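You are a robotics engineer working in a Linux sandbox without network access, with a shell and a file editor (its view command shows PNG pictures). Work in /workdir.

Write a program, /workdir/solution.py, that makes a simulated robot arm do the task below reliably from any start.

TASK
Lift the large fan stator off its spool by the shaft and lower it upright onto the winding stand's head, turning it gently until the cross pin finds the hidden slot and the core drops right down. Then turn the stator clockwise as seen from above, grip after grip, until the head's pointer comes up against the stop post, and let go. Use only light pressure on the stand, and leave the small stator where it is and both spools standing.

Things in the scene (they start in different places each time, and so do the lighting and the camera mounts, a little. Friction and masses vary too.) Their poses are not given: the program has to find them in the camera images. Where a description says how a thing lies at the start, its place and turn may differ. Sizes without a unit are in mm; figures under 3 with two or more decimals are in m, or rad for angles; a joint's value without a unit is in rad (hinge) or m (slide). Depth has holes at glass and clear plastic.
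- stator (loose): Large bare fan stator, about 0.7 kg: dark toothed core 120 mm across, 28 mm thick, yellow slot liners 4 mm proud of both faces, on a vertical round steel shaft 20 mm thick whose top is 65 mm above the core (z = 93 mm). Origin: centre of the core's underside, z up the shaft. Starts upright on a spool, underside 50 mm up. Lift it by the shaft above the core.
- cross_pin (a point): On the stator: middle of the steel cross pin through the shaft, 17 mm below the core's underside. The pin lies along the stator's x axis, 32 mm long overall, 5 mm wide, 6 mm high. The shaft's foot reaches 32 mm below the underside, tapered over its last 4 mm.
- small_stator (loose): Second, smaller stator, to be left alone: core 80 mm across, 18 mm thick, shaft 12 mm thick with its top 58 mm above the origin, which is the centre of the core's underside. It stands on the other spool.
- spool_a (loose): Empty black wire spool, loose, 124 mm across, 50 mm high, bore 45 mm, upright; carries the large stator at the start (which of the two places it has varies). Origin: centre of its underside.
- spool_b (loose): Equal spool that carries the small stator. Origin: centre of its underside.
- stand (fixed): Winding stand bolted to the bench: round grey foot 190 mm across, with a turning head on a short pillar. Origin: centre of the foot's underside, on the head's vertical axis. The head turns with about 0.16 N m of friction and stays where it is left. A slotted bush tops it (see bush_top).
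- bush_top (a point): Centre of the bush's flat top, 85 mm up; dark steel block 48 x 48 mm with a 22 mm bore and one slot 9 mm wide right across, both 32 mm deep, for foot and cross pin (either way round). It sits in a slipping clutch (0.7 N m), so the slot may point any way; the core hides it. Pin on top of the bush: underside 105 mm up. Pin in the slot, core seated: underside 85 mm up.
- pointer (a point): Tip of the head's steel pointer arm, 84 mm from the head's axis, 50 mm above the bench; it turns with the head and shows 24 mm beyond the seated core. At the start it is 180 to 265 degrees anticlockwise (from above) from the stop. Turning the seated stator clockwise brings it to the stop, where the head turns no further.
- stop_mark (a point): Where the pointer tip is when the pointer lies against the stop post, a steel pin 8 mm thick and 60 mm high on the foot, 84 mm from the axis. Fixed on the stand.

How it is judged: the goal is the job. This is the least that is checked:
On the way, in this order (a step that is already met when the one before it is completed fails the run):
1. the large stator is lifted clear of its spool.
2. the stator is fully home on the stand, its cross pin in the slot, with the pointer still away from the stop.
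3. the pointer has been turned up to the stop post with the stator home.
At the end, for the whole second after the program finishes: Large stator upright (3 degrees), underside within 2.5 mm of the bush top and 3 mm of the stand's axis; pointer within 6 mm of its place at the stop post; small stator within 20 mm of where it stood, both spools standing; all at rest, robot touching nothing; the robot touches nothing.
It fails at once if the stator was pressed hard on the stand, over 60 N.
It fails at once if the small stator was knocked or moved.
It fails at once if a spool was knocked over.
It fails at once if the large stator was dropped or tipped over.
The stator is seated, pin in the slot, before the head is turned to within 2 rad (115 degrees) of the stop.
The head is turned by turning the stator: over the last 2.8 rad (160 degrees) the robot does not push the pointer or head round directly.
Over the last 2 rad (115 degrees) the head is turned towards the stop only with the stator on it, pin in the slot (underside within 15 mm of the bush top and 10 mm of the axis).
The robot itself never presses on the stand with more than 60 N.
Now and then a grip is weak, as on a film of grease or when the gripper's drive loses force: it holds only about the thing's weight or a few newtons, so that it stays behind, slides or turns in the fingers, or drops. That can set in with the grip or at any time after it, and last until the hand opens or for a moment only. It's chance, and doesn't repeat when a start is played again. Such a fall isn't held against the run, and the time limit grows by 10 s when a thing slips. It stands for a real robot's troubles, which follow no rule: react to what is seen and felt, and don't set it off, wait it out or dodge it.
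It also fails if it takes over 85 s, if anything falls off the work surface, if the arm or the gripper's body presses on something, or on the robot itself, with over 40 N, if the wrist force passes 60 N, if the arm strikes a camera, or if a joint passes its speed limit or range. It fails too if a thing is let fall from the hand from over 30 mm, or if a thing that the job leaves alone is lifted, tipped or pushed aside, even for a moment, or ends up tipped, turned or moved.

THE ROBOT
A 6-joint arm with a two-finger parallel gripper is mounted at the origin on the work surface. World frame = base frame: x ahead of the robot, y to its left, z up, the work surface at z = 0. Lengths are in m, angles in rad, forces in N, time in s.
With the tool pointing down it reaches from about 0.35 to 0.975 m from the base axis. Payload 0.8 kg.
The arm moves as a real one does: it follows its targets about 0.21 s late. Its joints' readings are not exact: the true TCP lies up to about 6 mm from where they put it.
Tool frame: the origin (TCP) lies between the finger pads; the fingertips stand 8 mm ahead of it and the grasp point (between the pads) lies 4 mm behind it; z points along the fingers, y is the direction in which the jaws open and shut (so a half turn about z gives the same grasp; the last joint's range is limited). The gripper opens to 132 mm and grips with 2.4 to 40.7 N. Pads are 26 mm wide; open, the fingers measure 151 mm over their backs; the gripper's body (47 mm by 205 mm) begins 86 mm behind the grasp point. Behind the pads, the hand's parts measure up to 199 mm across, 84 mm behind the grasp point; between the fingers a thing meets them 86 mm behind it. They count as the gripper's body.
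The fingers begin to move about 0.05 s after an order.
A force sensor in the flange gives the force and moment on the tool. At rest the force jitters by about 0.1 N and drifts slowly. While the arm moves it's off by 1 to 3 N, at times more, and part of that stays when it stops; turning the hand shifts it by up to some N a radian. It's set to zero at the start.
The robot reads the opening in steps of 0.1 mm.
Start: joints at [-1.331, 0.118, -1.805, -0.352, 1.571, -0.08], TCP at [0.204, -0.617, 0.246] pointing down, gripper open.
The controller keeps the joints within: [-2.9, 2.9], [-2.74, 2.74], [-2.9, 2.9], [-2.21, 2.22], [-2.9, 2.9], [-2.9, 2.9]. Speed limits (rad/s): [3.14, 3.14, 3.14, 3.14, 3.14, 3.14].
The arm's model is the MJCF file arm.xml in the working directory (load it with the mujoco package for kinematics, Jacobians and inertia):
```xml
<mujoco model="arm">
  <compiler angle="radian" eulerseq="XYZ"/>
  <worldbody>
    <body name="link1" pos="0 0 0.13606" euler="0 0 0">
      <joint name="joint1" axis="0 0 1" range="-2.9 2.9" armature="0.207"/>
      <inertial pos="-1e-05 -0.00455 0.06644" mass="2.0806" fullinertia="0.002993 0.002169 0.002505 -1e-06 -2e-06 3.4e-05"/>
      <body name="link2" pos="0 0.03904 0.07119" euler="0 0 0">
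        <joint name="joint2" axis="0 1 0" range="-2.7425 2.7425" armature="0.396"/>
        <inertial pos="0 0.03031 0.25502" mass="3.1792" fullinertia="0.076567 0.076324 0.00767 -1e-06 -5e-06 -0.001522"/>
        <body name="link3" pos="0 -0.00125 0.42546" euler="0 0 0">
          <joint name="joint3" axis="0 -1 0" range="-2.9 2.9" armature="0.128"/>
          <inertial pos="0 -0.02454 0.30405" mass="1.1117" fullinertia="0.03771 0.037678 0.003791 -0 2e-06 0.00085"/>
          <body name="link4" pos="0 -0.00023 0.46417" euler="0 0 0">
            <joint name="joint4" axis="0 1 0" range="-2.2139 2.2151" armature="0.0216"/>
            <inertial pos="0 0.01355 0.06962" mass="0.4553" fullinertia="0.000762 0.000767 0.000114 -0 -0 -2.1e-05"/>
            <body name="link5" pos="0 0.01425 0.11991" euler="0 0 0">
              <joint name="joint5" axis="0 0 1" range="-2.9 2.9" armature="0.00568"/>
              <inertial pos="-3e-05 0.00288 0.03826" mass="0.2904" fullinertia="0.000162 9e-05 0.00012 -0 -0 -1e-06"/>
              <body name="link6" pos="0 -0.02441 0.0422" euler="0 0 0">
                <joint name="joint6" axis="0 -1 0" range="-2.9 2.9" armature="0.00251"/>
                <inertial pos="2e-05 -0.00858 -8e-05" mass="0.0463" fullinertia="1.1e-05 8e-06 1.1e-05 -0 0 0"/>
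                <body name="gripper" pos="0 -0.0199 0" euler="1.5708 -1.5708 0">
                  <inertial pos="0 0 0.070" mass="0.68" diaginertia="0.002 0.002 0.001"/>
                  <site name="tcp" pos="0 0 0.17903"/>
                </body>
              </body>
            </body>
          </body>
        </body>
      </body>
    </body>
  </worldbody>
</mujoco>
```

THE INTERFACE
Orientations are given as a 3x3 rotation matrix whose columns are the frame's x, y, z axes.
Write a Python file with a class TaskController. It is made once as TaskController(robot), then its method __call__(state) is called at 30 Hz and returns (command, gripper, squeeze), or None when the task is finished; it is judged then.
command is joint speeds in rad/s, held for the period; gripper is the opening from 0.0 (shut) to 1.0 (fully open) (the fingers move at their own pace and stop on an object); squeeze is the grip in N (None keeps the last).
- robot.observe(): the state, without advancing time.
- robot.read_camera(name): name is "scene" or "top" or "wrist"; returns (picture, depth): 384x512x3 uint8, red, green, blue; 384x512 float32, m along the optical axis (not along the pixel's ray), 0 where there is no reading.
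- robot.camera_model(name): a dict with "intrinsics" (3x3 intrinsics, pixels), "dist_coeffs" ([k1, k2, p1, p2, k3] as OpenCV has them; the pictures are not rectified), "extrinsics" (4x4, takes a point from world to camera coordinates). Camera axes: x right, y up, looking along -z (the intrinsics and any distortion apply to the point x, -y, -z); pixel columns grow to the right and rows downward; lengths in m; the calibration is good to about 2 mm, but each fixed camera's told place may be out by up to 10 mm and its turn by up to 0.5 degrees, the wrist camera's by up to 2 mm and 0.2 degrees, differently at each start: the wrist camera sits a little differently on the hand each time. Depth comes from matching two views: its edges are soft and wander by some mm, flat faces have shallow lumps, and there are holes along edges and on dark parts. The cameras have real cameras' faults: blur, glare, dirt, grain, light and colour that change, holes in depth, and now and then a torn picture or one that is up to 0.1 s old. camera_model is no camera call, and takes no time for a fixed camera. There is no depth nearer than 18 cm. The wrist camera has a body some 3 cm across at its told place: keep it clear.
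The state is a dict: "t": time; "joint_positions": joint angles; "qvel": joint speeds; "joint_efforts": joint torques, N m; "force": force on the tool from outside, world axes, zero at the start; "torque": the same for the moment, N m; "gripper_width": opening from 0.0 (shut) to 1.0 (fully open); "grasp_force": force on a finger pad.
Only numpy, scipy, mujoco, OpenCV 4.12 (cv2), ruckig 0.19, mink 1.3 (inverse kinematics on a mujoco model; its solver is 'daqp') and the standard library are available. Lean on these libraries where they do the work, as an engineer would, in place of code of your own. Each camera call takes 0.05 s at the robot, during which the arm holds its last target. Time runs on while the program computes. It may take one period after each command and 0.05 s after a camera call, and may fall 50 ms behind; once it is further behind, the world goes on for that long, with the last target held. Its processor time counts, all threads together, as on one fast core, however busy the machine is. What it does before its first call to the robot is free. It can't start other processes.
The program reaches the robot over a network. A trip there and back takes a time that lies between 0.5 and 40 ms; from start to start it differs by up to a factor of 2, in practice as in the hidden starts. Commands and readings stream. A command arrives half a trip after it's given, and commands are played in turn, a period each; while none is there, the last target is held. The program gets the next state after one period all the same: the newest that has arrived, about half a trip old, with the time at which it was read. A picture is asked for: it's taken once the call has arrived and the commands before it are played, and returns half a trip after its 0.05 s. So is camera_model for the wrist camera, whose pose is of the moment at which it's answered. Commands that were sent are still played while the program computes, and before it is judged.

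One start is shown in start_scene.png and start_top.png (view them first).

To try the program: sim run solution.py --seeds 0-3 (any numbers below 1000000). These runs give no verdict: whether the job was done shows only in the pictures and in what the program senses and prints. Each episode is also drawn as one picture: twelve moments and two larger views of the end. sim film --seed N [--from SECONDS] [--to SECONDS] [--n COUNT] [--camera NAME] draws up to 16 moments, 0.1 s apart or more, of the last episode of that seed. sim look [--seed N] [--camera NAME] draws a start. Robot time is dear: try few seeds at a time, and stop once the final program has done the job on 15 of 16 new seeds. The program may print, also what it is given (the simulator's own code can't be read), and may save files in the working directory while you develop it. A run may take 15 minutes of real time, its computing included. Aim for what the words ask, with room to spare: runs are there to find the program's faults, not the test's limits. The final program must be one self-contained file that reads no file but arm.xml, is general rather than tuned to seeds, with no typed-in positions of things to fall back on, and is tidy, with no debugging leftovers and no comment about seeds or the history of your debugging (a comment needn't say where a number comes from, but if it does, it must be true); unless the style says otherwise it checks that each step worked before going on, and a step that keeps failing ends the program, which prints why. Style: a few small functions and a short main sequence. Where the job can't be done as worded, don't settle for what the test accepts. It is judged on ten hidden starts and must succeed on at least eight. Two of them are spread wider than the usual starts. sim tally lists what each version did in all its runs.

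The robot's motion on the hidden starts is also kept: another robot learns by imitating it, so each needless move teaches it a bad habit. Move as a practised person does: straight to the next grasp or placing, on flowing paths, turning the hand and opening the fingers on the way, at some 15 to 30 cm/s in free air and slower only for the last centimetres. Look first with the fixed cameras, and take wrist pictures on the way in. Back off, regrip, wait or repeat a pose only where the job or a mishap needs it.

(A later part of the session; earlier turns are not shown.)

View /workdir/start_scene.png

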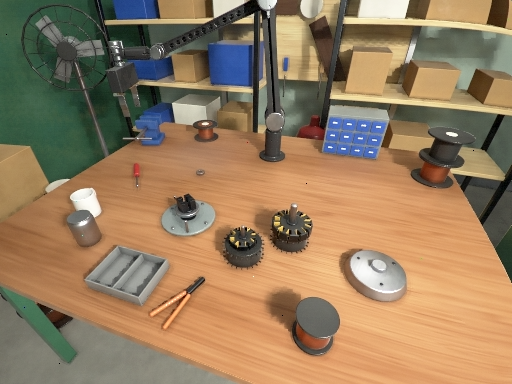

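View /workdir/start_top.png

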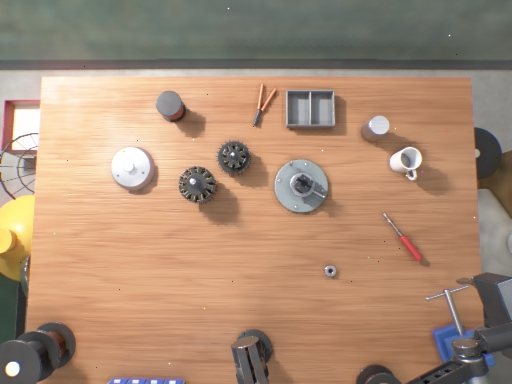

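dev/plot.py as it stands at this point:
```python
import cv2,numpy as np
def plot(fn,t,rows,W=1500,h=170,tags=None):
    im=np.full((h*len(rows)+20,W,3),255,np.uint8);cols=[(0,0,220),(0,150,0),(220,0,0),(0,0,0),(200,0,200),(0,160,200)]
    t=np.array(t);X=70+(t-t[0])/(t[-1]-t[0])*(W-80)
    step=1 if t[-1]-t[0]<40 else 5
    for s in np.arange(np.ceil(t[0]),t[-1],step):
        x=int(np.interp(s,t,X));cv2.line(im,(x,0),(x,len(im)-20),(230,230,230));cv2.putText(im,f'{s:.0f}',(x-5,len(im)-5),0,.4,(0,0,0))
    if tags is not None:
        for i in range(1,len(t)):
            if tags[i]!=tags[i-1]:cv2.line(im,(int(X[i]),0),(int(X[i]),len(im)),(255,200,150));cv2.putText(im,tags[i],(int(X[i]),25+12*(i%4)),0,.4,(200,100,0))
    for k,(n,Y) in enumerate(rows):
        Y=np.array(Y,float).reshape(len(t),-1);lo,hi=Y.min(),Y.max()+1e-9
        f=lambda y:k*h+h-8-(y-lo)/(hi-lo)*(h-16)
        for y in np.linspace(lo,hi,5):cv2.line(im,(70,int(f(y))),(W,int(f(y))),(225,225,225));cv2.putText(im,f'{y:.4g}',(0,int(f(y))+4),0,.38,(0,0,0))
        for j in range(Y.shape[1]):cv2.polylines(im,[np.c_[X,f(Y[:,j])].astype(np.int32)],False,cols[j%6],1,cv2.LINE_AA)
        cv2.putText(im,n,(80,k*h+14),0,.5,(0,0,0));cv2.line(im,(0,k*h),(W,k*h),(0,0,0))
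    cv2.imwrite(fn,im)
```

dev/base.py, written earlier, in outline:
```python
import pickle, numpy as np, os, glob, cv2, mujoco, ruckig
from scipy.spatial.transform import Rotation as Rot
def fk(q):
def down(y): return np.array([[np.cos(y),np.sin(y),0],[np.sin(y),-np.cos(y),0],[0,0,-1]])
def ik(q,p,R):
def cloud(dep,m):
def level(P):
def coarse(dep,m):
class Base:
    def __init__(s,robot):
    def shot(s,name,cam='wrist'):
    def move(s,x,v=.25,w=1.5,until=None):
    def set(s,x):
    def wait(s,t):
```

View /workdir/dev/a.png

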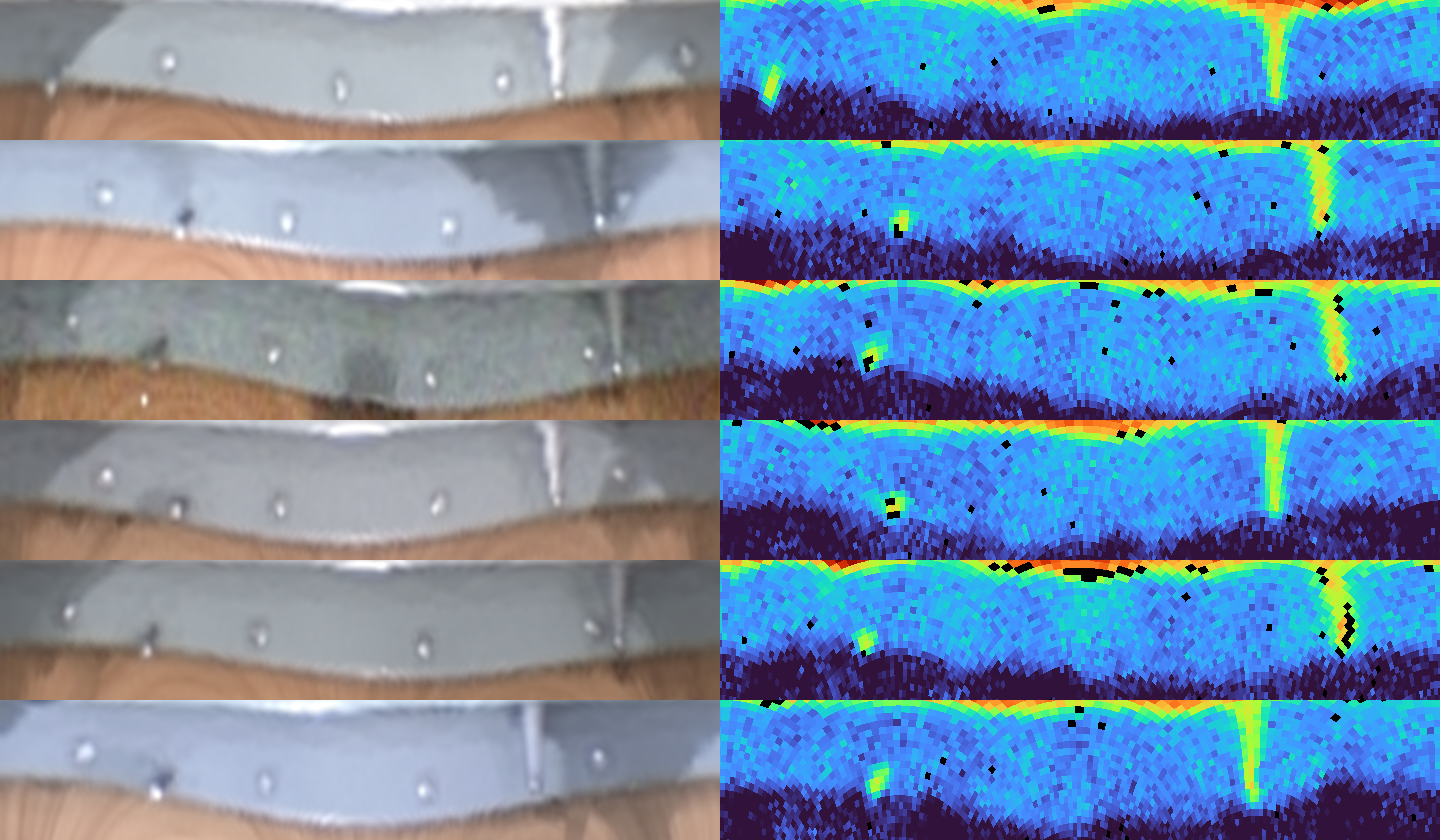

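```bash
cd /workdir; cat > dev/core.py <<'E'
"""Move the large stator from its spool to the winding stand, seat it and turn it to the stop."""
import cv2
import mujoco
import numpy as np
import ruckig
from scipy.ndimage import gaussian_filter1d
from scipy.optimize import least_squares
from scipy.spatial.transform import Rotation

DT = 1 / 30
UP = np.array([0.0, 0.0, 1.0])
OPENING = 0.132

CORE_RADIUS, CORE_THICKNESS, SHAFT_TOP = 0.060, 0.028, 0.093
FOOT_RADIUS, FOOT_TOP = 0.0945, 0.012
ON_SPOOL, CARRY, HOVER, FOOT_ON_BUSH, PIN_ON_BUSH, SEATED = 0.050, 0.160, 0.135, 0.117, 0.105, 0.085
GRIP_HEIGHT = 0.062
WRIST_LIMIT = 2.75

STATOR_RINGS = [(0, 0.010, 0.125), (0.016, 0.054, 0.076), (0.068, 0.078, 0)]
STAND_RINGS = [(0.012, 0.024, 0.078), (0.030, 0.040, 0.048), (0.052, 0.088, FOOT_TOP), (0.100, 0.110, 0)]


class Failure(Exception):
    pass


def pixel_rays(model):
    pixels = np.mgrid[:512, :384].T.reshape(-1, 1, 2).astype(np.float32)
    xy = cv2.undistortPoints(pixels, model["intrinsics"], model["dist_coeffs"]).reshape(384, 512, 2)
    return np.dstack([xy[..., 0], -xy[..., 1], -np.ones((384, 512))])


def level(points, pivot):
    bench = points[::23]
    bench = bench[np.abs(bench[:, 2]) < 0.03]
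    plane = np.array([0, 0, np.median(bench[:, 2])])
    rows = np.c_[bench[:, :2] - pivot[:2], np.ones(len(bench))]
    for tolerance in (0.008, 0.005, 0.003):
        near = np.abs(bench[:, 2] - rows @ plane) < tolerance
        plane = np.linalg.lstsq(rows[near], bench[near, 2], rcond=None)[0]
    offset = points - pivot
    return points + np.c_[np.outer(offset[:, 2], plane[:2]), -offset[:, :2] @ plane[:2] - plane[2]], plane[2]


def match_rings(points, rings, cell=0.004):
    edges = np.arange(-1, 1 + cell / 2, cell)
    count = np.histogram2d(*points[:, :2].T, edges)[0]
    height = np.histogram2d(*points[:, :2].T, edges, weights=points[:, 2])[0] / np.maximum(count, 1)
    radius = np.hypot(*np.mgrid[-28:29, -28:29]) * cell
    misfit = 0
    for inner, outer, z in rings:
        ring = ((radius >= inner) & (radius < outer)).astype(float)
        wrong = np.minimum(np.abs(height - z) / (0.008 + 0.2 * z), 1) * (count > 0)
        misfit += (cv2.filter2D(wrong, -1, ring) + 1) / (cv2.filter2D(1.0 * (count > 0), -1, ring) + 1) / len(rings)
    best = np.unravel_index(misfit.argmin(), misfit.shape)
    return edges[list(best)] + cell / 2, misfit[best]


def polar(points, centre):
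    x, y = (points[:, :2] - centre).T
    return np.hypot(x, y), np.degrees(np.arctan2(y, x)).round().astype(int) % 360


def pointer_to_post(points, axis):
    radius, angle = polar(points, axis)

    def relief(inner, outer):
        ring = (radius > inner) & (radius < outer)
        rise = np.clip(points[ring, 2] - FOOT_TOP - 0.006, 0, 0.04)
        total, count = (gaussian_filter1d(np.bincount(angle[ring], w, 360), 2, mode="wrap") for w in (rise, 0 * rise + 1))
        return total / (count + 0.1)

    pointer = relief(0.056, 0.076).argmax()
    gaps = np.arange(170, 285)
    return np.radians(gaps[relief(0.078, 0.090)[(pointer - gaps) % 360].argmax()])


def fit_disc(points, guess, radius):
    distance, angle = polar(points, guess)
    sectors = [np.flatnonzero((angle // 3 == k) & (distance < radius + 0.02)) for k in range(120)]
    rim = np.array([points[s[distance[s].argmax()], :2] for s in sectors if len(s)]).reshape(-1, 2)
    trials = guess + np.mgrid[-20:21, -20:21].reshape(2, -1).T * 0.001
    on_circle = np.abs(np.linalg.norm(rim - trials[:, None], axis=2) - radius) < 0.0012
    best = on_circle.sum(axis=1).argmax()
    if on_circle[best].sum() < 25:
        return None
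    return least_squares(lambda c: np.linalg.norm(rim[on_circle[best]] - c, axis=1) - radius, trials[best]).x


def find_core(points, guess, underside):
    near = points[polar(points, guess)[0] < CORE_RADIUS + 0.02]
    face = near[(polar(near, guess)[0] < 0.045) & (np.abs(near[:, 2] - underside - 0.015) < 0.035), 2]
    if len(face) < 500:
        return None
    top = np.median(face)
    centre = fit_disc(near[np.abs(near[:, 2] - top) < 0.005], guess, CORE_RADIUS)
    return None if centre is None else np.r_[centre, top - CORE_THICKNESS]


def find_foot(points, guess):
    return fit_disc(points[np.abs(points[:, 2] - FOOT_TOP) < 0.005], guess, FOOT_RADIUS)


def hand_rotation(pose):
    return Rotation.from_rotvec([pose[4], pose[5], 0]) * Rotation.from_euler("xz", [np.pi, pose[3]])


def heading(xy, wrist):
    return np.arctan2(xy[1], xy[0]) - wrist


def leg(change, speed, bow, turn_rate=2.0):
    length = max(np.linalg.norm(change[:3]), np.linalg.norm(change[3:]) * speed / turn_rate, 1e-6)
    limits, profile = ruckig.InputParameter(1), ruckig.Trajectory(1)
    limits.target_position, limits.max_velocity = [length], [speed]
    limits.max_acceleration, limits.max_jerk = [0.7], [5.0]
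    ruckig.Ruckig(1).calculate(limits, profile)
    times = np.arange(0, profile.duration + DT, DT)
    share = np.array([profile.at_time(min(t, profile.duration))[0] for t in times]) / length
    return list(np.diff(share * change + 4 * share * (1 - share) * np.r_[bow, np.zeros(4)], axis=0))


class Arm:
    def __init__(self, robot):
        self.model = mujoco.MjModel.from_xml_path("arm.xml")
        self.data = mujoco.MjData(self.model)
        self.robot, self.state = robot, robot.observe()
        self.rays = {name: pixel_rays(robot.camera_model(name)) for name in ("top", "wrist")}
        self.joints = self.state["joint_positions"].copy()
        self.joints[3] = np.pi / 2 - self.joints[1] + self.joints[2]
        position, rotation = self.kinematics(self.joints)
        self.pose = np.r_[position, np.arctan2(rotation[1, 0], rotation[0, 0]), 0, 0]
        self.legs, self.opening, self.squeeze = [], OPENING, 40.0
        self.samples, self.drift, self.wrench = [], np.zeros((3, 4)), np.zeros(4)

    def kinematics(self, joints):
        self.data.qpos[:] = joints
        mujoco.mj_kinematics(self.model, self.data)
        return self.data.site_xpos[0].copy(), self.data.site_xmat[0].reshape(3, 3).copy()

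    def sense(self, state):
        self.state = state
        self.tcp, self.axes = self.kinematics(state["joint_positions"])
        self.terms = np.r_[1, self.axes[:2, 0]]
        self.raw = np.r_[state["force"], state["torque"][2]]
        self.wrench += 0.5 * (self.raw - self.terms @ self.drift - self.wrench)

    def command(self):
        self.pose += sum(steps.pop(0) for steps in self.legs)
        self.legs = [steps for steps in self.legs if steps]
        joints, jacobian = self.joints.copy(), np.zeros((6, 6))
        for _ in range(2):
            position, rotation = self.kinematics(joints)
            mujoco.mj_comPos(self.model, self.data)
            mujoco.mj_jacSite(self.model, self.data, jacobian[:3], jacobian[3:], 0)
            turn = hand_rotation(self.pose) * Rotation.from_matrix(rotation.T)
            joints += np.linalg.solve(jacobian, np.r_[self.pose[:3] - position, turn.as_rotvec()])
        speeds = (np.clip(joints, *(self.model.jnt_range.T * 0.98)) - self.joints) / DT
        speeds /= max(1, np.abs(speeds).max() / 2.6)
        self.joints += speeds * DT
        return speeds, self.opening / OPENING, self.squeeze

    @property
    def goal(self):
        return self.pose + sum(np.sum(steps, axis=0) for steps in self.legs)

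    def move(self, position, yaw=None, tilt=(0, 0), speed=0.25, bow=(0, 0), blend=0.0):
        goal = np.r_[position, self.goal[3] if yaw is None else yaw, tilt]
        steps = leg(goal - self.goal, speed, bow)
        self.legs.append(steps)
        while len(steps) * DT > blend:
            yield

    def wait(self, seconds, until=lambda: False):
        for _ in range(round(seconds / DT)):
            if until():
                return True
            yield
        return False

    def settle(self, tolerance=0.001):
        yield from self.wait(1.5, lambda: np.linalg.norm(self.tcp - self.goal[:3]) < tolerance)

    def look(self, camera="wrist"):
        depth = self.robot.read_camera(camera)[1]
        pose = np.linalg.inv(self.robot.camera_model(camera)["extrinsics"])
        points = (self.rays[camera][depth > 0] * depth[depth > 0, None]) @ pose[:3, :3].T + pose[:3, 3]
        return level(points, self.tcp)

    def learn_drift(self, motion):
        for _ in motion:
            self.samples.append(np.r_[self.terms, self.raw])
            yield
        rows = np.array(self.samples)
        self.drift = np.linalg.lstsq(rows[:, :3], rows[:, 3:], rcond=None)[0]

    def tare(self):
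        self.drift[0] += self.wrench
        self.wrench[:] = 0

E
cat > dev/e2tail.py <<'E'
import pickle
np.set_printoptions(precision=4,suppress=True,linewidth=150)
class Rec:
    def __init__(s,r):s.r=r;s.pics=[]
    def observe(s):return s.r.observe()
    def camera_model(s,n):
        m=s.r.camera_model(n)
        if s.pics and 'm' not in s.pics[-1]:s.pics[-1].update(m=m,c=s.r.observe())
        return m
    def read_camera(s,n):
        p=s.r.read_camera(n);s.pics.append(dict(name=n,im=p[0],dep=p[1],b=s.r.observe()));return p
def job(a):
    P,_=a.look('top');(st,e1),(ax,e2)=match_rings(P,STATOR_RINGS),match_rings(P,STAND_RINGS);gap=pointer_to_post(P,ax);print(st,e1,ax,e2,np.degrees(gap))
    mid=(a.pose[:2]+st)/2
    yield from a.learn_drift(a.move([*st,.235],heading(st,-WRIST_LIMIT),speed=.28,bow=mid*max(0,.45/np.linalg.norm(mid)-1),blend=.3));print(a.drift)
    yield from a.move([*st,.17],speed=.1,blend=.25)
    P,b=a.look();c=find_core(P,st,ON_SPOOL);print('core',c,b,a.tcp)
    a.opening=.05
    yield from a.move([*c[:2],b+ON_SPOOL+GRIP_HEIGHT],speed=.12);yield from a.settle(.002)
    a.tag='close';a.opening=0;yield from a.wait(.8)
    P,b=a.look();print('held',find_core(P,st,ON_SPOOL),b,a.tcp)
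    a.tag='lift';yield from a.move([*c[:2],b+CARRY+GRIP_HEIGHT],speed=.2,blend=.35)
    yield from a.move([*ax,b+CARRY+GRIP_HEIGHT],heading(ax,-WRIST_LIMIT),blend=.35)
    yield from a.move([*ax,b+HOVER+GRIP_HEIGHT],speed=.1);yield from a.settle()
    for _ in range(2):
        P,b=a.look();c=find_core(P,ax,HOVER);f=find_foot(P,ax);print('hover',c,f,b,a.tcp,(np.r_[c[:2],0]-a.tcp)@a.axes)
    d=a.tcp-c
    yield from a.move(np.r_[f,.120]+d,speed=.05);yield from a.settle();yield from a.wait(.3);a.tare();a.tag='down'
    for _ in range(200):
        a.pose[2]-=.005*DT;a.pose[:2]+=.0002*DT*a.wrench[:2];yield
        if a.wrench[2]>4:break
    a.tag='stop';yield from a.wait(1);print('contact',a.tcp-d,a.wrench)
    a.tag='search';y0=a.pose[3]
    for _ in range(240):
        a.pose[3]-=.5*DT;a.pose[:2]+=.0002*DT*a.wrench[:2];a.pose[2]+=DT*.0002*(a.wrench[2]-8);yield
        if (a.tcp-d)[2]<.102 or a.wrench[3]>.25:break
    a.tag='seat'
    for _ in range(200):
        a.pose[2]-=.005*DT;a.pose[:2]+=.0002*DT*a.wrench[:2];yield
        if a.wrench[2]>8:break
    yield from a.wait(.5);print('seat',a.tcp-d,a.wrench)
    a.tag='turn'
    for k in range(2):
      while a.joints[5]<WRIST_LIMIT and a.wrench[3]<.45:
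        a.pose[3]-=.6*DT;a.pose[:2]+=.0002*DT*a.wrench[:2];a.pose[2]+=DT*.0002*(a.wrench[2]-4);yield
      hit=a.wrench[3]>=.45
      yield from a.wait(.6);a.tag='open';a.opening=.04;yield from a.wait(.5)
      if hit:break
      yield from a.move(a.pose[:3],a.pose[3]+3.5);yield from a.wait(.4);a.opening=0;yield from a.wait(.6);a.tag='turn2'
    a.opening=OPENING
    yield from a.move(a.pose[:3]+UP*.09);yield from a.settle()
    for w in(-2.75,-.9,.9,2.75):
        yield from a.move(a.pose[:3],heading(ax,w));yield from a.wait(.8);P,b=a.look();print('end',find_core(P,ax,SEATED),find_foot(P,ax),a.axes[:2,0])
class TaskController:
    def __init__(s,robot):
        s.rec=Rec(robot);s.a=Arm(s.rec);s.a.tag='';s.g=job(s.a);s.log=[]
    def __call__(s,st):
        s.a.sense(st)
        try:next(s.g)
        except Exception as e:
            import traceback
            if not isinstance(e,StopIteration):traceback.print_exc()
            pickle.dump(dict(log=s.log,pics=s.rec.pics),open('dev/e2.pkl','wb'));return None
        s.log.append(dict(st,pose=s.a.pose.copy(),tcp=s.a.tcp,w=s.a.wrench.copy(),tag=s.a.tag))
        return s.a.command()
E
cat dev/core.py dev/e2tail.py > dev/e2.py
cat > dev/t2.py <<'E'
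from core import *
import pickle,glob,time
for f in sorted(glob.glob('dev/g*.pkl')):
    (im,depth),m=pickle.load(open(f,'rb'))['top'];t=time.time();R=pixel_rays(m);T=np.linalg.inv(m['extrinsics']);t1=time.time()
    P,_=level((R[depth>0]*depth[depth>0,None])@T[:3,:3].T+T[:3,3],np.array([.2,-.6,.246]));t2=time.time()
    a=match_rings(P,STATOR_RINGS);b=match_rings(P,STAND_RINGS);g=pointer_to_post(P,b[0]);t3=time.time()
    print(a,b,np.degrees(g),t1-t,t2-t1,t3-t2,match_rings(P[polar(P,a[0])[0]>.08],STATOR_RINGS),match_rings(P[polar(P,b[0])[0]>.11],STAND_RINGS))
E
python dev/t2.py
```

```text
(array([0.458, 0.39 ]), np.float64(0.3261376948712613)) (array([ 0.45, -0.25]), np.float64(0.2722256488551214)) 254.00000000000003 0.17675232887268066 0.392092227935791 0.4711759090423584 (array([0.846, 0.306]), np.float64(0.5367629400652777)) (array([-0.094, -0.414]), np.float64(0.4850788890085893))
(array([0.558, 0.286]), np.float64(0.3121033661214865)) (array([ 0.53 , -0.178]), np.float64(0.2828824108127248)) 217.0 0.018977880477905273 0.05257058143615723 0.5344247817993164 (array([0.842, 0.362]), np.float64(0.5401434995389102)) (array([-0.114, -0.394]), np.float64(0.5044441252763892))
(array([0.51, 0.21]), np.float64(0.35561577038694336)) (array([ 0.582, -0.222]), np.float64(0.29659804834897463)) 234.0 0.02327442169189453 0.02772068977355957 0.5642595291137695 (array([0.874, 0.27 ]), np.float64(0.5197977749109312)) (array([-0.098, -0.41 ]), np.float64(0.48184752440323286))
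(array([0.618, 0.074]), np.float64(0.3256029906836158)) (array([ 0.454, -0.206]), np.float64(0.29570168376298)) 198.0 0.02251744270324707 0.02664637565612793 0.5528502464294434 (array([0.83 , 0.402]), np.float64(0.5451279724037195)) (array([-0.094, -0.434]), np.float64(0.5211595285226591))
(array([0.446, 0.178]), np.float64(0.34827869279015405)) (array([ 0.538, -0.218]), np.float64(0.2939294586174777)) 244.0 0.020933866500854492 0.028012514114379883 0.554154634475708 (array([0.774, 0.346]), np.float64(0.5354174152198177)) (array([-0.106, -0.414]), np.float64(0.4703977554327563))
(array([0.538, 0.25 ]), np.float64(0.3257681317498649)) (array([ 0.502, -0.27 ]), np.float64(0.2808353492983343)) 194.0 0.01851034164428711 0.0231778621673584 0.45504021644592285 (array([0.822, 0.374]), np.float64(0.5281495226855625)) (array([0.806, 0.354]), np.float64(0.5104688995611932))
```

```bash
cd /workdir; python - <<'E'
s=open('dev/core.py').read()
a=s.index('def match_rings');b=s.index('def polar')
s=s[:a]+'''def match_rings(points, rings, cell=0.005):
    points = points[polar(points, (0, 0))[0] < REACH]
    corner = points[:, :2].min(axis=0)
    cells = tuple(((points[:, :2] - corner) / cell).astype(int).T)
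    height, seen = np.zeros((2, cells[0].max() + 1, cells[1].max() + 1), np.float32)
    height[cells], seen[cells] = points[:, 2], 1
    radius = np.hypot(*np.mgrid[-22:23, -22:23]) * cell
    misfit = 0
    for inner, outer, z in rings:
        ring = np.float32((radius >= inner) & (radius < outer))
        wrong = seen * np.minimum(((height - z) / (0.010 + 0.25 * z)) ** 2, 1)
        misfit += (cv2.filter2D(wrong, -1, ring) + 1) / (cv2.filter2D(seen, -1, ring) + 1) / len(rings)
    best = np.unravel_index(misfit.argmin(), misfit.shape)
    return corner + (np.array(best) + 0.5) * cell, misfit[best]


'''+s[b:]
s=s.replace('OPENING = 0.132','OPENING, REACH = 0.132, 1.0')
s=s.replace('(0.030, 0.040, 0.048), (0.052, 0.088, FOOT_TOP)','(0.030, 0.040, 0.045), (0.052, 0.070, FOOT_TOP), (0.070, 0.088, FOOT_TOP)')
open('dev/core.py','w').write(s)
E
python dev/t2.py; cat dev/core.py dev/e2tail.py > dev/e2.py; sim run dev/e2.py --seeds 1
cat > dev/pl.py <<'E'
import pickle,cv2,numpy as np,sys
from plot import plot
d=pickle.load(open(sys.argv[1],'rb'));t0,t1=(map(float,sys.argv[2:4]) if len(sys.argv)>2 else (0,999))
L=[l for l in d['log'] if t0<=l['t']<=t1];g=lambda k:np.array([l[k] for l in L])
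xy=g('tcp')[:,:2]-g('tcp')[len(L)//2,:2]
plot('dev/a.png',g('t'),[('z cmd,tcp',np.c_[g('pose')[:,2],g('tcp')[:,2]]*1e3),('xy',np.clip(xy*1e3,-12,12)),('q6',g('joint_positions')[:,5]),('F',g('w')[:,:3]),('Mz,eff6',np.c_[g('w')[:,3],g('joint_efforts')[:,5]]),('Mxy',g('torque')[:,:2]),('grip N, mm',np.c_[g('grasp_force'),np.minimum(g('gripper_width')*132,50)])],tags=g('tag'))
E
python dev/pl.py dev/e2.pkl 5 40
```

View /workdir/dev/a.png

```text
(array([0.45892512, 0.38996359]), np.float32(0.17473167)) (array([ 0.45392512, -0.25003641]), np.float32(0.10116692)) 256.0 0.07898688316345215 1.1020724773406982 0.3563671112060547 (array([ 0.76892512, -0.43003641]), np.float32(0.42147717)) (array([ 0.70392512, -0.04003641]), np.float32(0.4288912))
(array([0.55882229, 0.28416955]), np.float32(0.18117377)) (array([ 0.52882229, -0.18083045]), np.float32(0.108560294)) 214.0 0.022010087966918945 0.4025716781616211 0.3438389301300049 (array([-0.10617771, -0.39583045]), np.float32(0.37780496)) (array([0.71382229, 0.00916955]), np.float32(0.4245511))
(array([0.51560704, 0.21498226]), np.float32(0.19644356)) (array([ 0.58060704, -0.22001774]), np.float32(0.11657976)) 236.00000000000003 0.0215456485748291 0.026428937911987305 0.3950824737548828 (array([-0.10439296, -0.42001774]), np.float32(0.40836498)) (array([ 0.59060704, -0.02001774]), np.float32(0.4151705))
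(array([0.62185671, 0.07780482]), np.float32(0.17498715)) (array([ 0.45685671, -0.20219518]), np.float32(0.13272172)) 204.0 0.02073955535888672 0.03911089897155762 0.35160136222839355 (array([-0.09814329, -0.42219518]), np.float32(0.36506623)) (array([0.51685671, 0.19280482]), np.float32(0.44821593))
(array([0.44455656, 0.18232631]), np.float32(0.18897039)) (array([ 0.53955656, -0.21767369]), np.float32(0.12670125)) 243.0 0.01876068115234375 0.05173897743225098 0.34128451347351074 (array([-0.11544344, -0.41267369]), np.float32(0.41204846)) (array([0.66955656, 0.16732631]), np.float32(0.41252452))
(array([0.53769147, 0.25170565]), np.float32(0.17677851)) (array([ 0.49769147, -0.26829435]), np.float32(0.10938193)) 195.0 0.019484758377075195 0.030603647232055664 0.38202762603759766 (array([-0.10730853, -0.40329435]), np.float32(0.32538426)) (array([0.66269147, 0.00670565]), np.float32(0.42870685))
seed 1: ran (45.28 s, 1.12 s of it while the program computed)
  peaks (forces smoothed over 0.04 s; joint_speed as a share of its limit): {'wrist_N': 12.7, 'joint_speed': 0.72}
  printed:
    [0.5561 0.2898] 0.1791484 [ 0.5311 -0.1752] 0.109717965 217.0
    [[-4.3442  5.8945  0.1033  0.0699]
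     [ 6.372   2.5226 -0.0572  0.0717]
     [-2.5427  6.6584 -0.283   0.0992]]
    core [0.5692 0.271  0.0498] -0.006198677665734045 [0.559  0.2904 0.2086]
    held [0.5706 0.272  0.0498] 0.004484454151424557 [0.569  0.2727 0.1065]
    hover [ 0.5331 -0.1752  0.1453] [ 0.5381 -0.1938] 0.00466839495560052 [ 0.5315 -0.1752  0.2023] [-0.0013  0.0002  0.2023]
    hover [ 0.5322 -0.1763  0.1455] [ 0.5366 -0.1953] 0.004465218454022111 [ 0.5315 -0.1752  0.2023] [-0.0015 -0.0013  0.2023]
    contact [ 0.5391 -0.1956  0.1045] [-2.8013  2.2535 12.3385 -0.0093]
    seat [ 0.5386 -0.1953  0.0847] [-7.3501  3.8316 11.2988 -0.0176]
    end [ 0.5363 -0.1949  0.0848] [ 0.5372 -0.1946] [-0.7419  0.6705]
    end [ 0.5314 -0.1928  0.0848] [ 0.532  -0.1934] [0.8365 0.5479]
    end [ 0.5344 -0.1881  0.0849] [ 0.5344 -0.1883] [ 0.3447 -0.9387]
    end [ 0.5379 -0.1924  0.0849] [ 0.539  -0.1923] [-0.9974 -0.0726]
seed 1 drawn, picture: /workdir/pics/film_8_1.png
1 run
```

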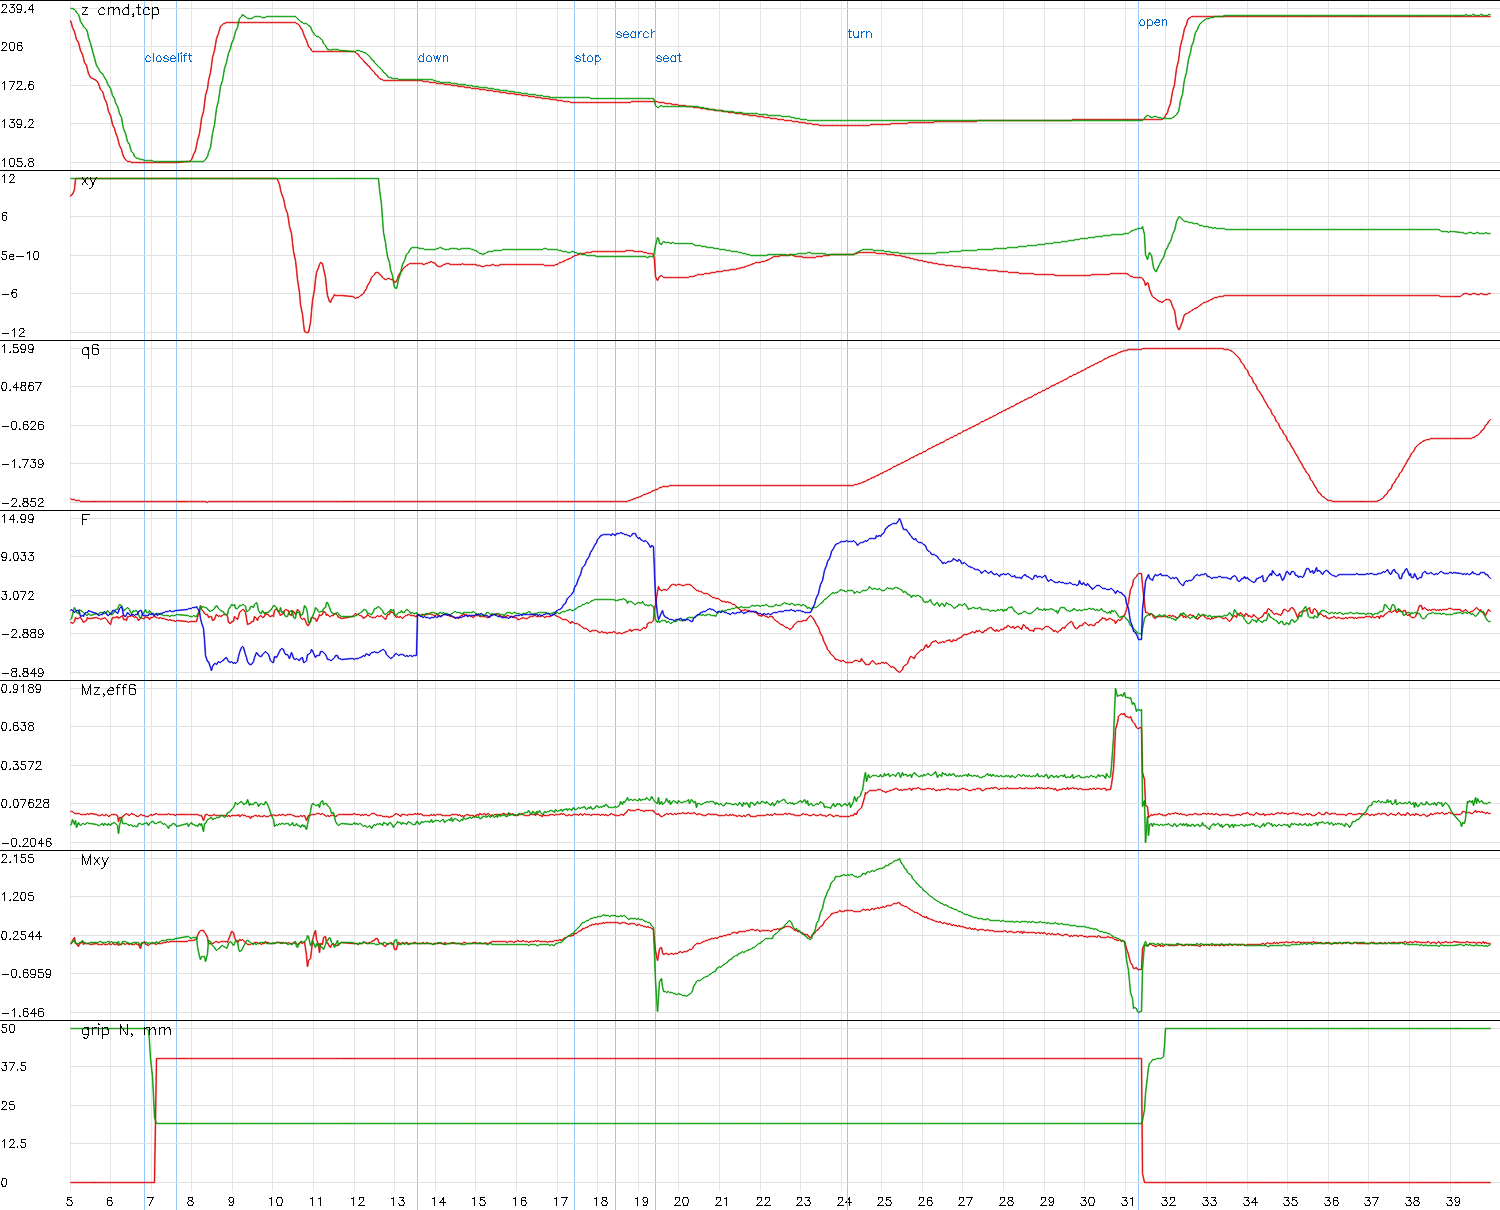

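View /workdir/pics/film_8_1.png

```bash
cd /workdir; cat > dev/p4.py <<'E'
import pickle,cv2,numpy as np
from base import *
d=pickle.load(open('dev/e2.pkl','rb'));P=d['pics'];L=d['log']
for p in P[1:]:
    print(p['b']['t'],p['c']['t'],(np.linalg.inv(fk(p['c']['joint_positions']))@np.linalg.inv(p['m']['extrinsics']))[:3,3],fk(p['b']['joint_positions'])[:3,3],fk(p['c']['joint_positions'])[:3,3])
t=P[1]['b']['t']
for l in L:
    if abs(l['t']-t)<.3:print(l['t'],l['tcp'],l['pose'][:3])
def hm(p):
    X=cloud(p['dep'],p['m']);h=cv2.applyColorMap(np.clip((X[...,2]+.02)/.22*255,0,255).astype(np.uint8),cv2.COLORMAP_TURBO);h[p['dep']==0]=0;return h
cv2.imwrite('dev/b.png',cv2.resize(np.vstack([np.hstack([p['im'][:310,:,::-1],hm(p)[:310]]) for p in (P[3],P[6],P[7])]),None,fx=1.4,fy=1.4,interpolation=cv2.INTER_CUBIC))
for l in L[40:330:4]:print(l['t'],(l['tcp']*1e3).round(1),(l['pose'][:3]*1e3).round(1),l['w'].round(1))
E
python dev/p4.py
```

View /workdir/dev/b.png

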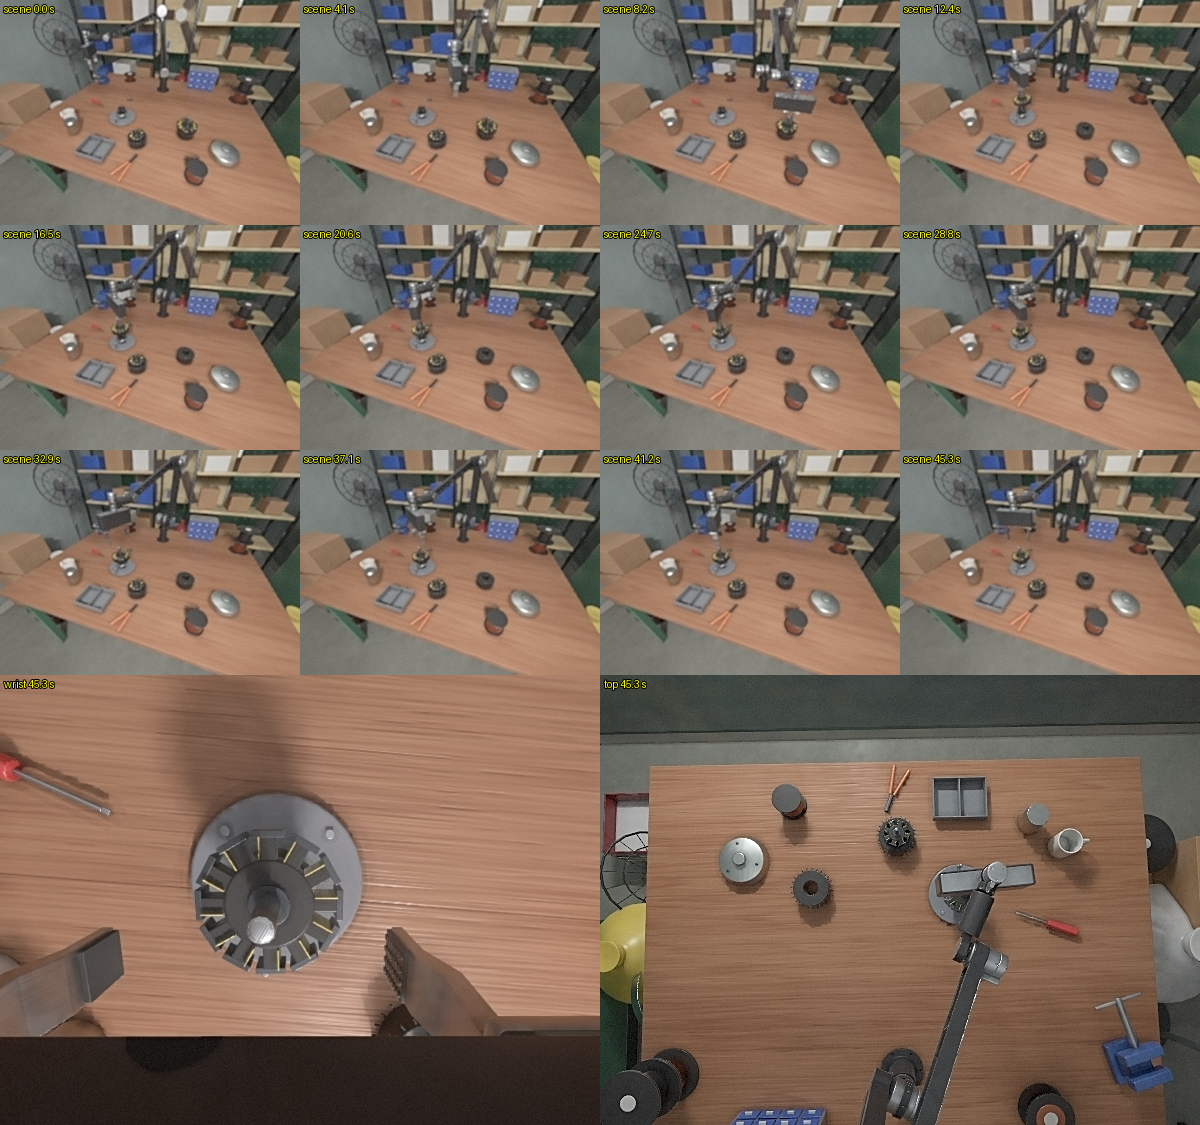

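```text
5.5833 5.625 [ 0.0631  0.0232 -0.159 ] [0.5578 0.2893 0.197 ] [0.5576 0.2892 0.1926]
7.7083 7.75 [ 0.0631  0.0232 -0.159 ] [0.569  0.2727 0.1065] [0.569  0.2727 0.1065]
11.7667 11.8083 [ 0.0631  0.0232 -0.159 ] [ 0.5319 -0.1737  0.202 ] [ 0.5321 -0.1736  0.2021]
11.8917 11.9333 [ 0.0631  0.0232 -0.159 ] [ 0.5318 -0.1743  0.2023] [ 0.5315 -0.1747  0.2021]
36.8167 36.8583 [ 0.0631  0.0232 -0.159 ] [ 0.5315 -0.1903  0.2327] [ 0.5315 -0.1903  0.2327]
39.175 39.2167 [ 0.0631  0.0232 -0.159 ] [ 0.5313 -0.1907  0.2327] [ 0.5313 -0.1907  0.2327]
41.5 41.5417 [ 0.0631  0.0232 -0.159 ] [ 0.5317 -0.1909  0.2336] [ 0.5316 -0.1909  0.2336]
43.8583 43.9 [ 0.0631  0.0232 -0.159 ] [ 0.5317 -0.1909  0.2336] [ 0.5317 -0.1909  0.2336]
5.3 [0.5531 0.2914 0.2254] [0.5561 0.2898 0.1991]
5.3333 [0.5549 0.2915 0.2235] [0.5561 0.2898 0.1958]
5.3667 [0.5571 0.2918 0.2223] [0.5561 0.2898 0.1925]
5.4 [0.5589 0.2919 0.2206] [0.5561 0.2898 0.1891]
5.4333 [0.5597 0.2916 0.2178] [0.5561 0.2898 0.1858]
5.4667 [0.5597 0.2911 0.2136] [0.5561 0.2898 0.1825]
5.5 [0.559  0.2904 0.2086] [0.5561 0.2898 0.1792]
5.6583 [0.5574 0.2892 0.1896] [0.5561 0.2898 0.1763]
5.6917 [0.5571 0.289  0.187 ] [0.5562 0.2897 0.1736]
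5.725 [0.557  0.289  0.1851] [0.5563 0.2895 0.1712]
5.7583 [0.5571 0.2891 0.1836] [0.5565 0.2892 0.169 ]
5.7917 [0.5575 0.2893 0.1824] [0.5569 0.2887 0.1666]
5.825 [0.5577 0.2894 0.1809] [0.5574 0.288  0.1639]
5.8583 [0.5577 0.2893 0.179 ] [0.558  0.2871 0.1609]
2.4 [ 312.3 -416.5  251.4] [ 340.1 -351.6  242.6] [3.4 6.1 1.3 0.1]
2.5333 [ 328.6 -382.7  251. ] [ 355.4 -317.6  242.2] [2.4 8.4 0.4 0.1]
2.6667 [ 344.5 -348.7  250.7] [ 370.3 -283.4  241.8] [2.1 9.3 1.4 0.2]
2.8 [ 360.  -314.6  250.3] [ 384.8 -249.   241.3] [0.9 9.5 1.6 0.2]
2.9333 [ 375.1 -280.3  249.8] [ 398.9 -214.5  240.9] [-0.1 11.2  1.   0.2]
3.0667 [ 389.8 -245.8  249.4] [ 412.6 -179.8  240.5] [-1.  11.3 -0.2  0.2]
3.2 [ 404.1 -211.2  249. ] [ 425.9 -144.9  240.1] [-0.8 12.3 -0.6  0.2]
3.3333 [ 418.1 -176.4  248.6] [ 438.9 -109.9  239.7] [-3.1 13.  -1.2  0.2]
3.4667 [ 431.  -141.3  248.3] [451.4 -74.6 239.2] [-3.6 12.8  0.3  0.2]
3.6 [ 442.1 -105.2  246.5] [463.6 -39.3 238.8] [-5.9 12.6 -1.3  0.2]
3.7333 [451.7 -69.3 241.4] [475.4  -3.7 238.4] [-6.2 12.9 -1.2  0.2]
3.8667 [464.2 -34.3 241.5] [486.7  32.  238. ] [-7.6 12.5 -0.8  0.2]
4.0 [475.8   0.9 241. ] [497.7  67.9 237.6] [-9.4 12.2 -1.8  0.2]
4.1333 [487.3  36.4 240.9] [508.3 103.9 237.1] [-9.4 11.7  0.1  0.1]
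4.2667 [498.3  72.  240.7] [518.5 140.2 236.7] [-9.5  9.5  0.   0.1]
4.4 [509.1 107.8 240.5] [528.3 176.6 236.3] [-10.6   9.    2.1   0.1]
4.5333 [519.4 143.8 240.3] [537.8 213.1 235.9] [-10.8   8.2   1.    0.1]
4.6667 [529.3 180.  240.1] [546.4 248.2 235.5] [-10.    6.   -0.1   0.1]
4.8 [538.6 216.  239.9] [552.4 273.8 235.2] [-11.2   5.1   0.7   0. ]
4.9333 [545.2 249.7 239.6] [555.5 287.1 233.1] [-1.3  0.6  0.1  0. ]
5.0667 [547.3 277.7 238.8] [556.1 289.8 222.5] [-1.4  0.1  0.6  0. ]
5.2 [552.5 284.7 233.5] [556.1 289.8 209.1] [-0.5  0.2  0.7  0. ]
5.3333 [554.9 291.5 223.5] [556.1 289.8 195.8] [-1.2  0.3 -0.2 -0. ]
5.4667 [559.7 291.1 213.6] [556.1 289.8 182.5] [-0.5  0.2  0.6 -0. ]
5.725 [557.  289.  185.1] [556.3 289.5 171.2] [-0.6  0.3 -0.1 -0. ]
5.8583 [557.7 289.3 179. ] [558.  287.1 160.9] [-0.5  0.2  0.5 -0. ]
5.9917 [557.2 289.4 169.2] [561.  282.8 146.2] [-1.5  0.1  0.2 -0. ]
6.125 [558.  289.2 157.2] [564.1 278.4 131.1] [-0.4  0.8  0.5 -0. ]
6.2583 [562.4 283.2 144. ] [567.1 274.1 116.2] [-0.3  1.5  1.3 -0. ]
6.3917 [564.6 276.9 127.1] [569.  271.4 106.9] [-0.9  1.   0.  -0. ]
6.525 [568.  272.  115.2] [569.2 271.  105.8] [-0.1  0.2  0.   0. ]
6.6583 [570.5 267.7 109. ] [569.2 271.  105.8] [-0.6  0.5 -0.  -0. ]
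6.7917 [570.1 270.5 107.5] [569.2 271.  105.8] [-0.5  0.  -0.1 -0. ]
6.925 [570.  270.2 106.9] [569.2 271.  105.8] [-0.5  0.4 -0.1 -0. ]
7.0583 [568.9 272.9 106.6] [569.2 271.  105.8] [-0.3  0.1 -0.  -0. ]
7.1917 [569.  272.7 106.5] [569.2 271.  105.8] [-0.6  0.1  0.1 -0. ]
7.325 [569.  272.7 106.5] [569.2 271.  105.8] [-0.6 -0.1  0.4 -0. ]
7.4583 [569.  272.7 106.5] [569.2 271.  105.8] [-0.8 -0.2  0.6 -0. ]
7.5917 [569.  272.7 106.5] [569.2 271.  105.8] [-1.  -0.2  0.6 -0. ]
7.95 [569.  272.7 106.5] [569.2 271.  106.6] [-1.1 -0.2  1.  -0. ]
8.0833 [569.  272.7 106.5] [569.2 271.  115.7] [-1.  -0.2  1.2 -0. ]
8.2167 [568.  272.2 106.5] [569.2 271.  136.7] [ 1.4  1.2 -0.6 -0. ]
8.35 [559.1 267.7 108.2] [569.2 271.  163.2] [ 0.1  1.1 -6.4 -0. ]
8.4833 [556.2 266.2 124.3] [569.2 271.  189.9] [-0.2  0.7 -8.6 -0. ]
8.6167 [559.6 267.2 152.2] [569.2 270.8 212.9] [-0.   1.4 -7.6 -0. ]
8.75 [560.  267.4 176.7] [568.7 264.6 224.7] [-0.1  0.6 -7.  -0. ]
8.8833 [559.8 266.6 196.1] [567.1 246.3 226.5] [-0.2  0.  -6.9 -0. ]
9.0167 [561.7 259.5 212. ] [564.6 216.7 226.5] [-1.   1.5 -7.5 -0. ]
9.15 [568.  236.8 226.5] [561.7 183.5 226.5] [-0.2  1.1 -6.4 -0. ]
9.2833 [568.7 207.7 233.1] [558.9 150.3 226.5] [ 0.8  1.5 -5.1 -0. ]
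9.4167 [564.  174.2 230. ] [556.1 117.1 226.5] [-1.4  0.9 -7.6 -0. ]
9.55 [562.4 141.5 231.8] [553.2  83.9 226.5] [-0.3  1.5 -6.6 -0. ]
9.6833 [559.2 107.9 231.7] [550.4  50.7 226.5] [-0.1  0.3 -6.4 -0. ]
9.8167 [556.2  74.8 231.6] [547.6  17.4 226.5] [ 0.4  0.4 -5.7 -0. ]
9.95 [553.3  41.3 231.9] [544.7 -15.8 226.5] [-0.3  0.7 -7.1 -0. ]
10.0833 [550.3   8.1 231.8] [541.9 -49.  226.5] [ 1.1  1.1 -6.7 -0. ]
10.2167 [547.3 -25.2 231.9] [539.1 -82.2 226.5] [ 0.1  0.4 -5.3 -0. ]
10.35 [544.3 -58.5 231.9] [ 536.2 -115.4  226.5] [ 0.7 -0.2 -6.2 -0. ]
10.4833 [539.8 -91.5 232. ] [ 533.6 -146.3  226.5] [ 0.7  0.3 -6.1 -0. ]
10.6167 [ 533.9 -123.4  230.3] [ 531.9 -166.6  225.7] [ 0.8  0.4 -6.9 -0. ]
10.75 [ 527.1 -153.5  226.1] [ 531.2 -174.7  217.4] [-0.6  0.7 -7.4 -0. ]
10.8833 [ 525.8 -176.2  224.6] [ 531.1 -175.2  205.9] [-1.6 -1.2 -6.1 -0. ]
11.0167 [ 532.5 -170.3  216.8] [ 531.1 -175.2  201.6] [-0.6  0.5 -6.3 -0. ]
11.15 [ 536.4 -172.5  213.8] [ 531.1 -175.2  201.5] [-0.   0.4 -6.3  0. ]
11.2833 [ 534.3 -172.7  206.6] [ 531.1 -175.2  201.5] [ 0.3  1.2 -6.2 -0. ]
11.4167 [ 530.5 -177.9  202.9] [ 531.1 -175.2  201.5] [-0.3  0.7 -7.1 -0. ]
11.55 [ 531.5 -178.3  203.8] [ 531.1 -175.2  201.5] [ 0.1  0.2 -6.3 -0. ]
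11.6833 [ 531.5 -175.2  202.3] [ 531.1 -175.2  201.5] [-0.6 -0.2 -6.9 -0. ]
12.0667 [ 531.1 -175.5  202.1] [ 531.4 -176.4  200. ] [ 0.1 -0.1 -6.7 -0. ]
12.2 [ 531.6 -175.5  201.6] [ 532.4 -180.2  194.9] [-0.2  0.5 -6.5 -0. ]
12.3333 [ 533.1 -175.5  198.6] [ 533.4 -184.3  189.7] [-0.   0.3 -6.1 -0. ]
12.4667 [ 534.6 -176.3  193.6] [ 534.4 -188.3  184.5] [-0.4  0.5 -5.8  0. ]
12.6 [ 535.  -181.8  188.7] [ 535.4 -192.3  179.3] [-0.2  1.3 -5.9 -0. ]
```

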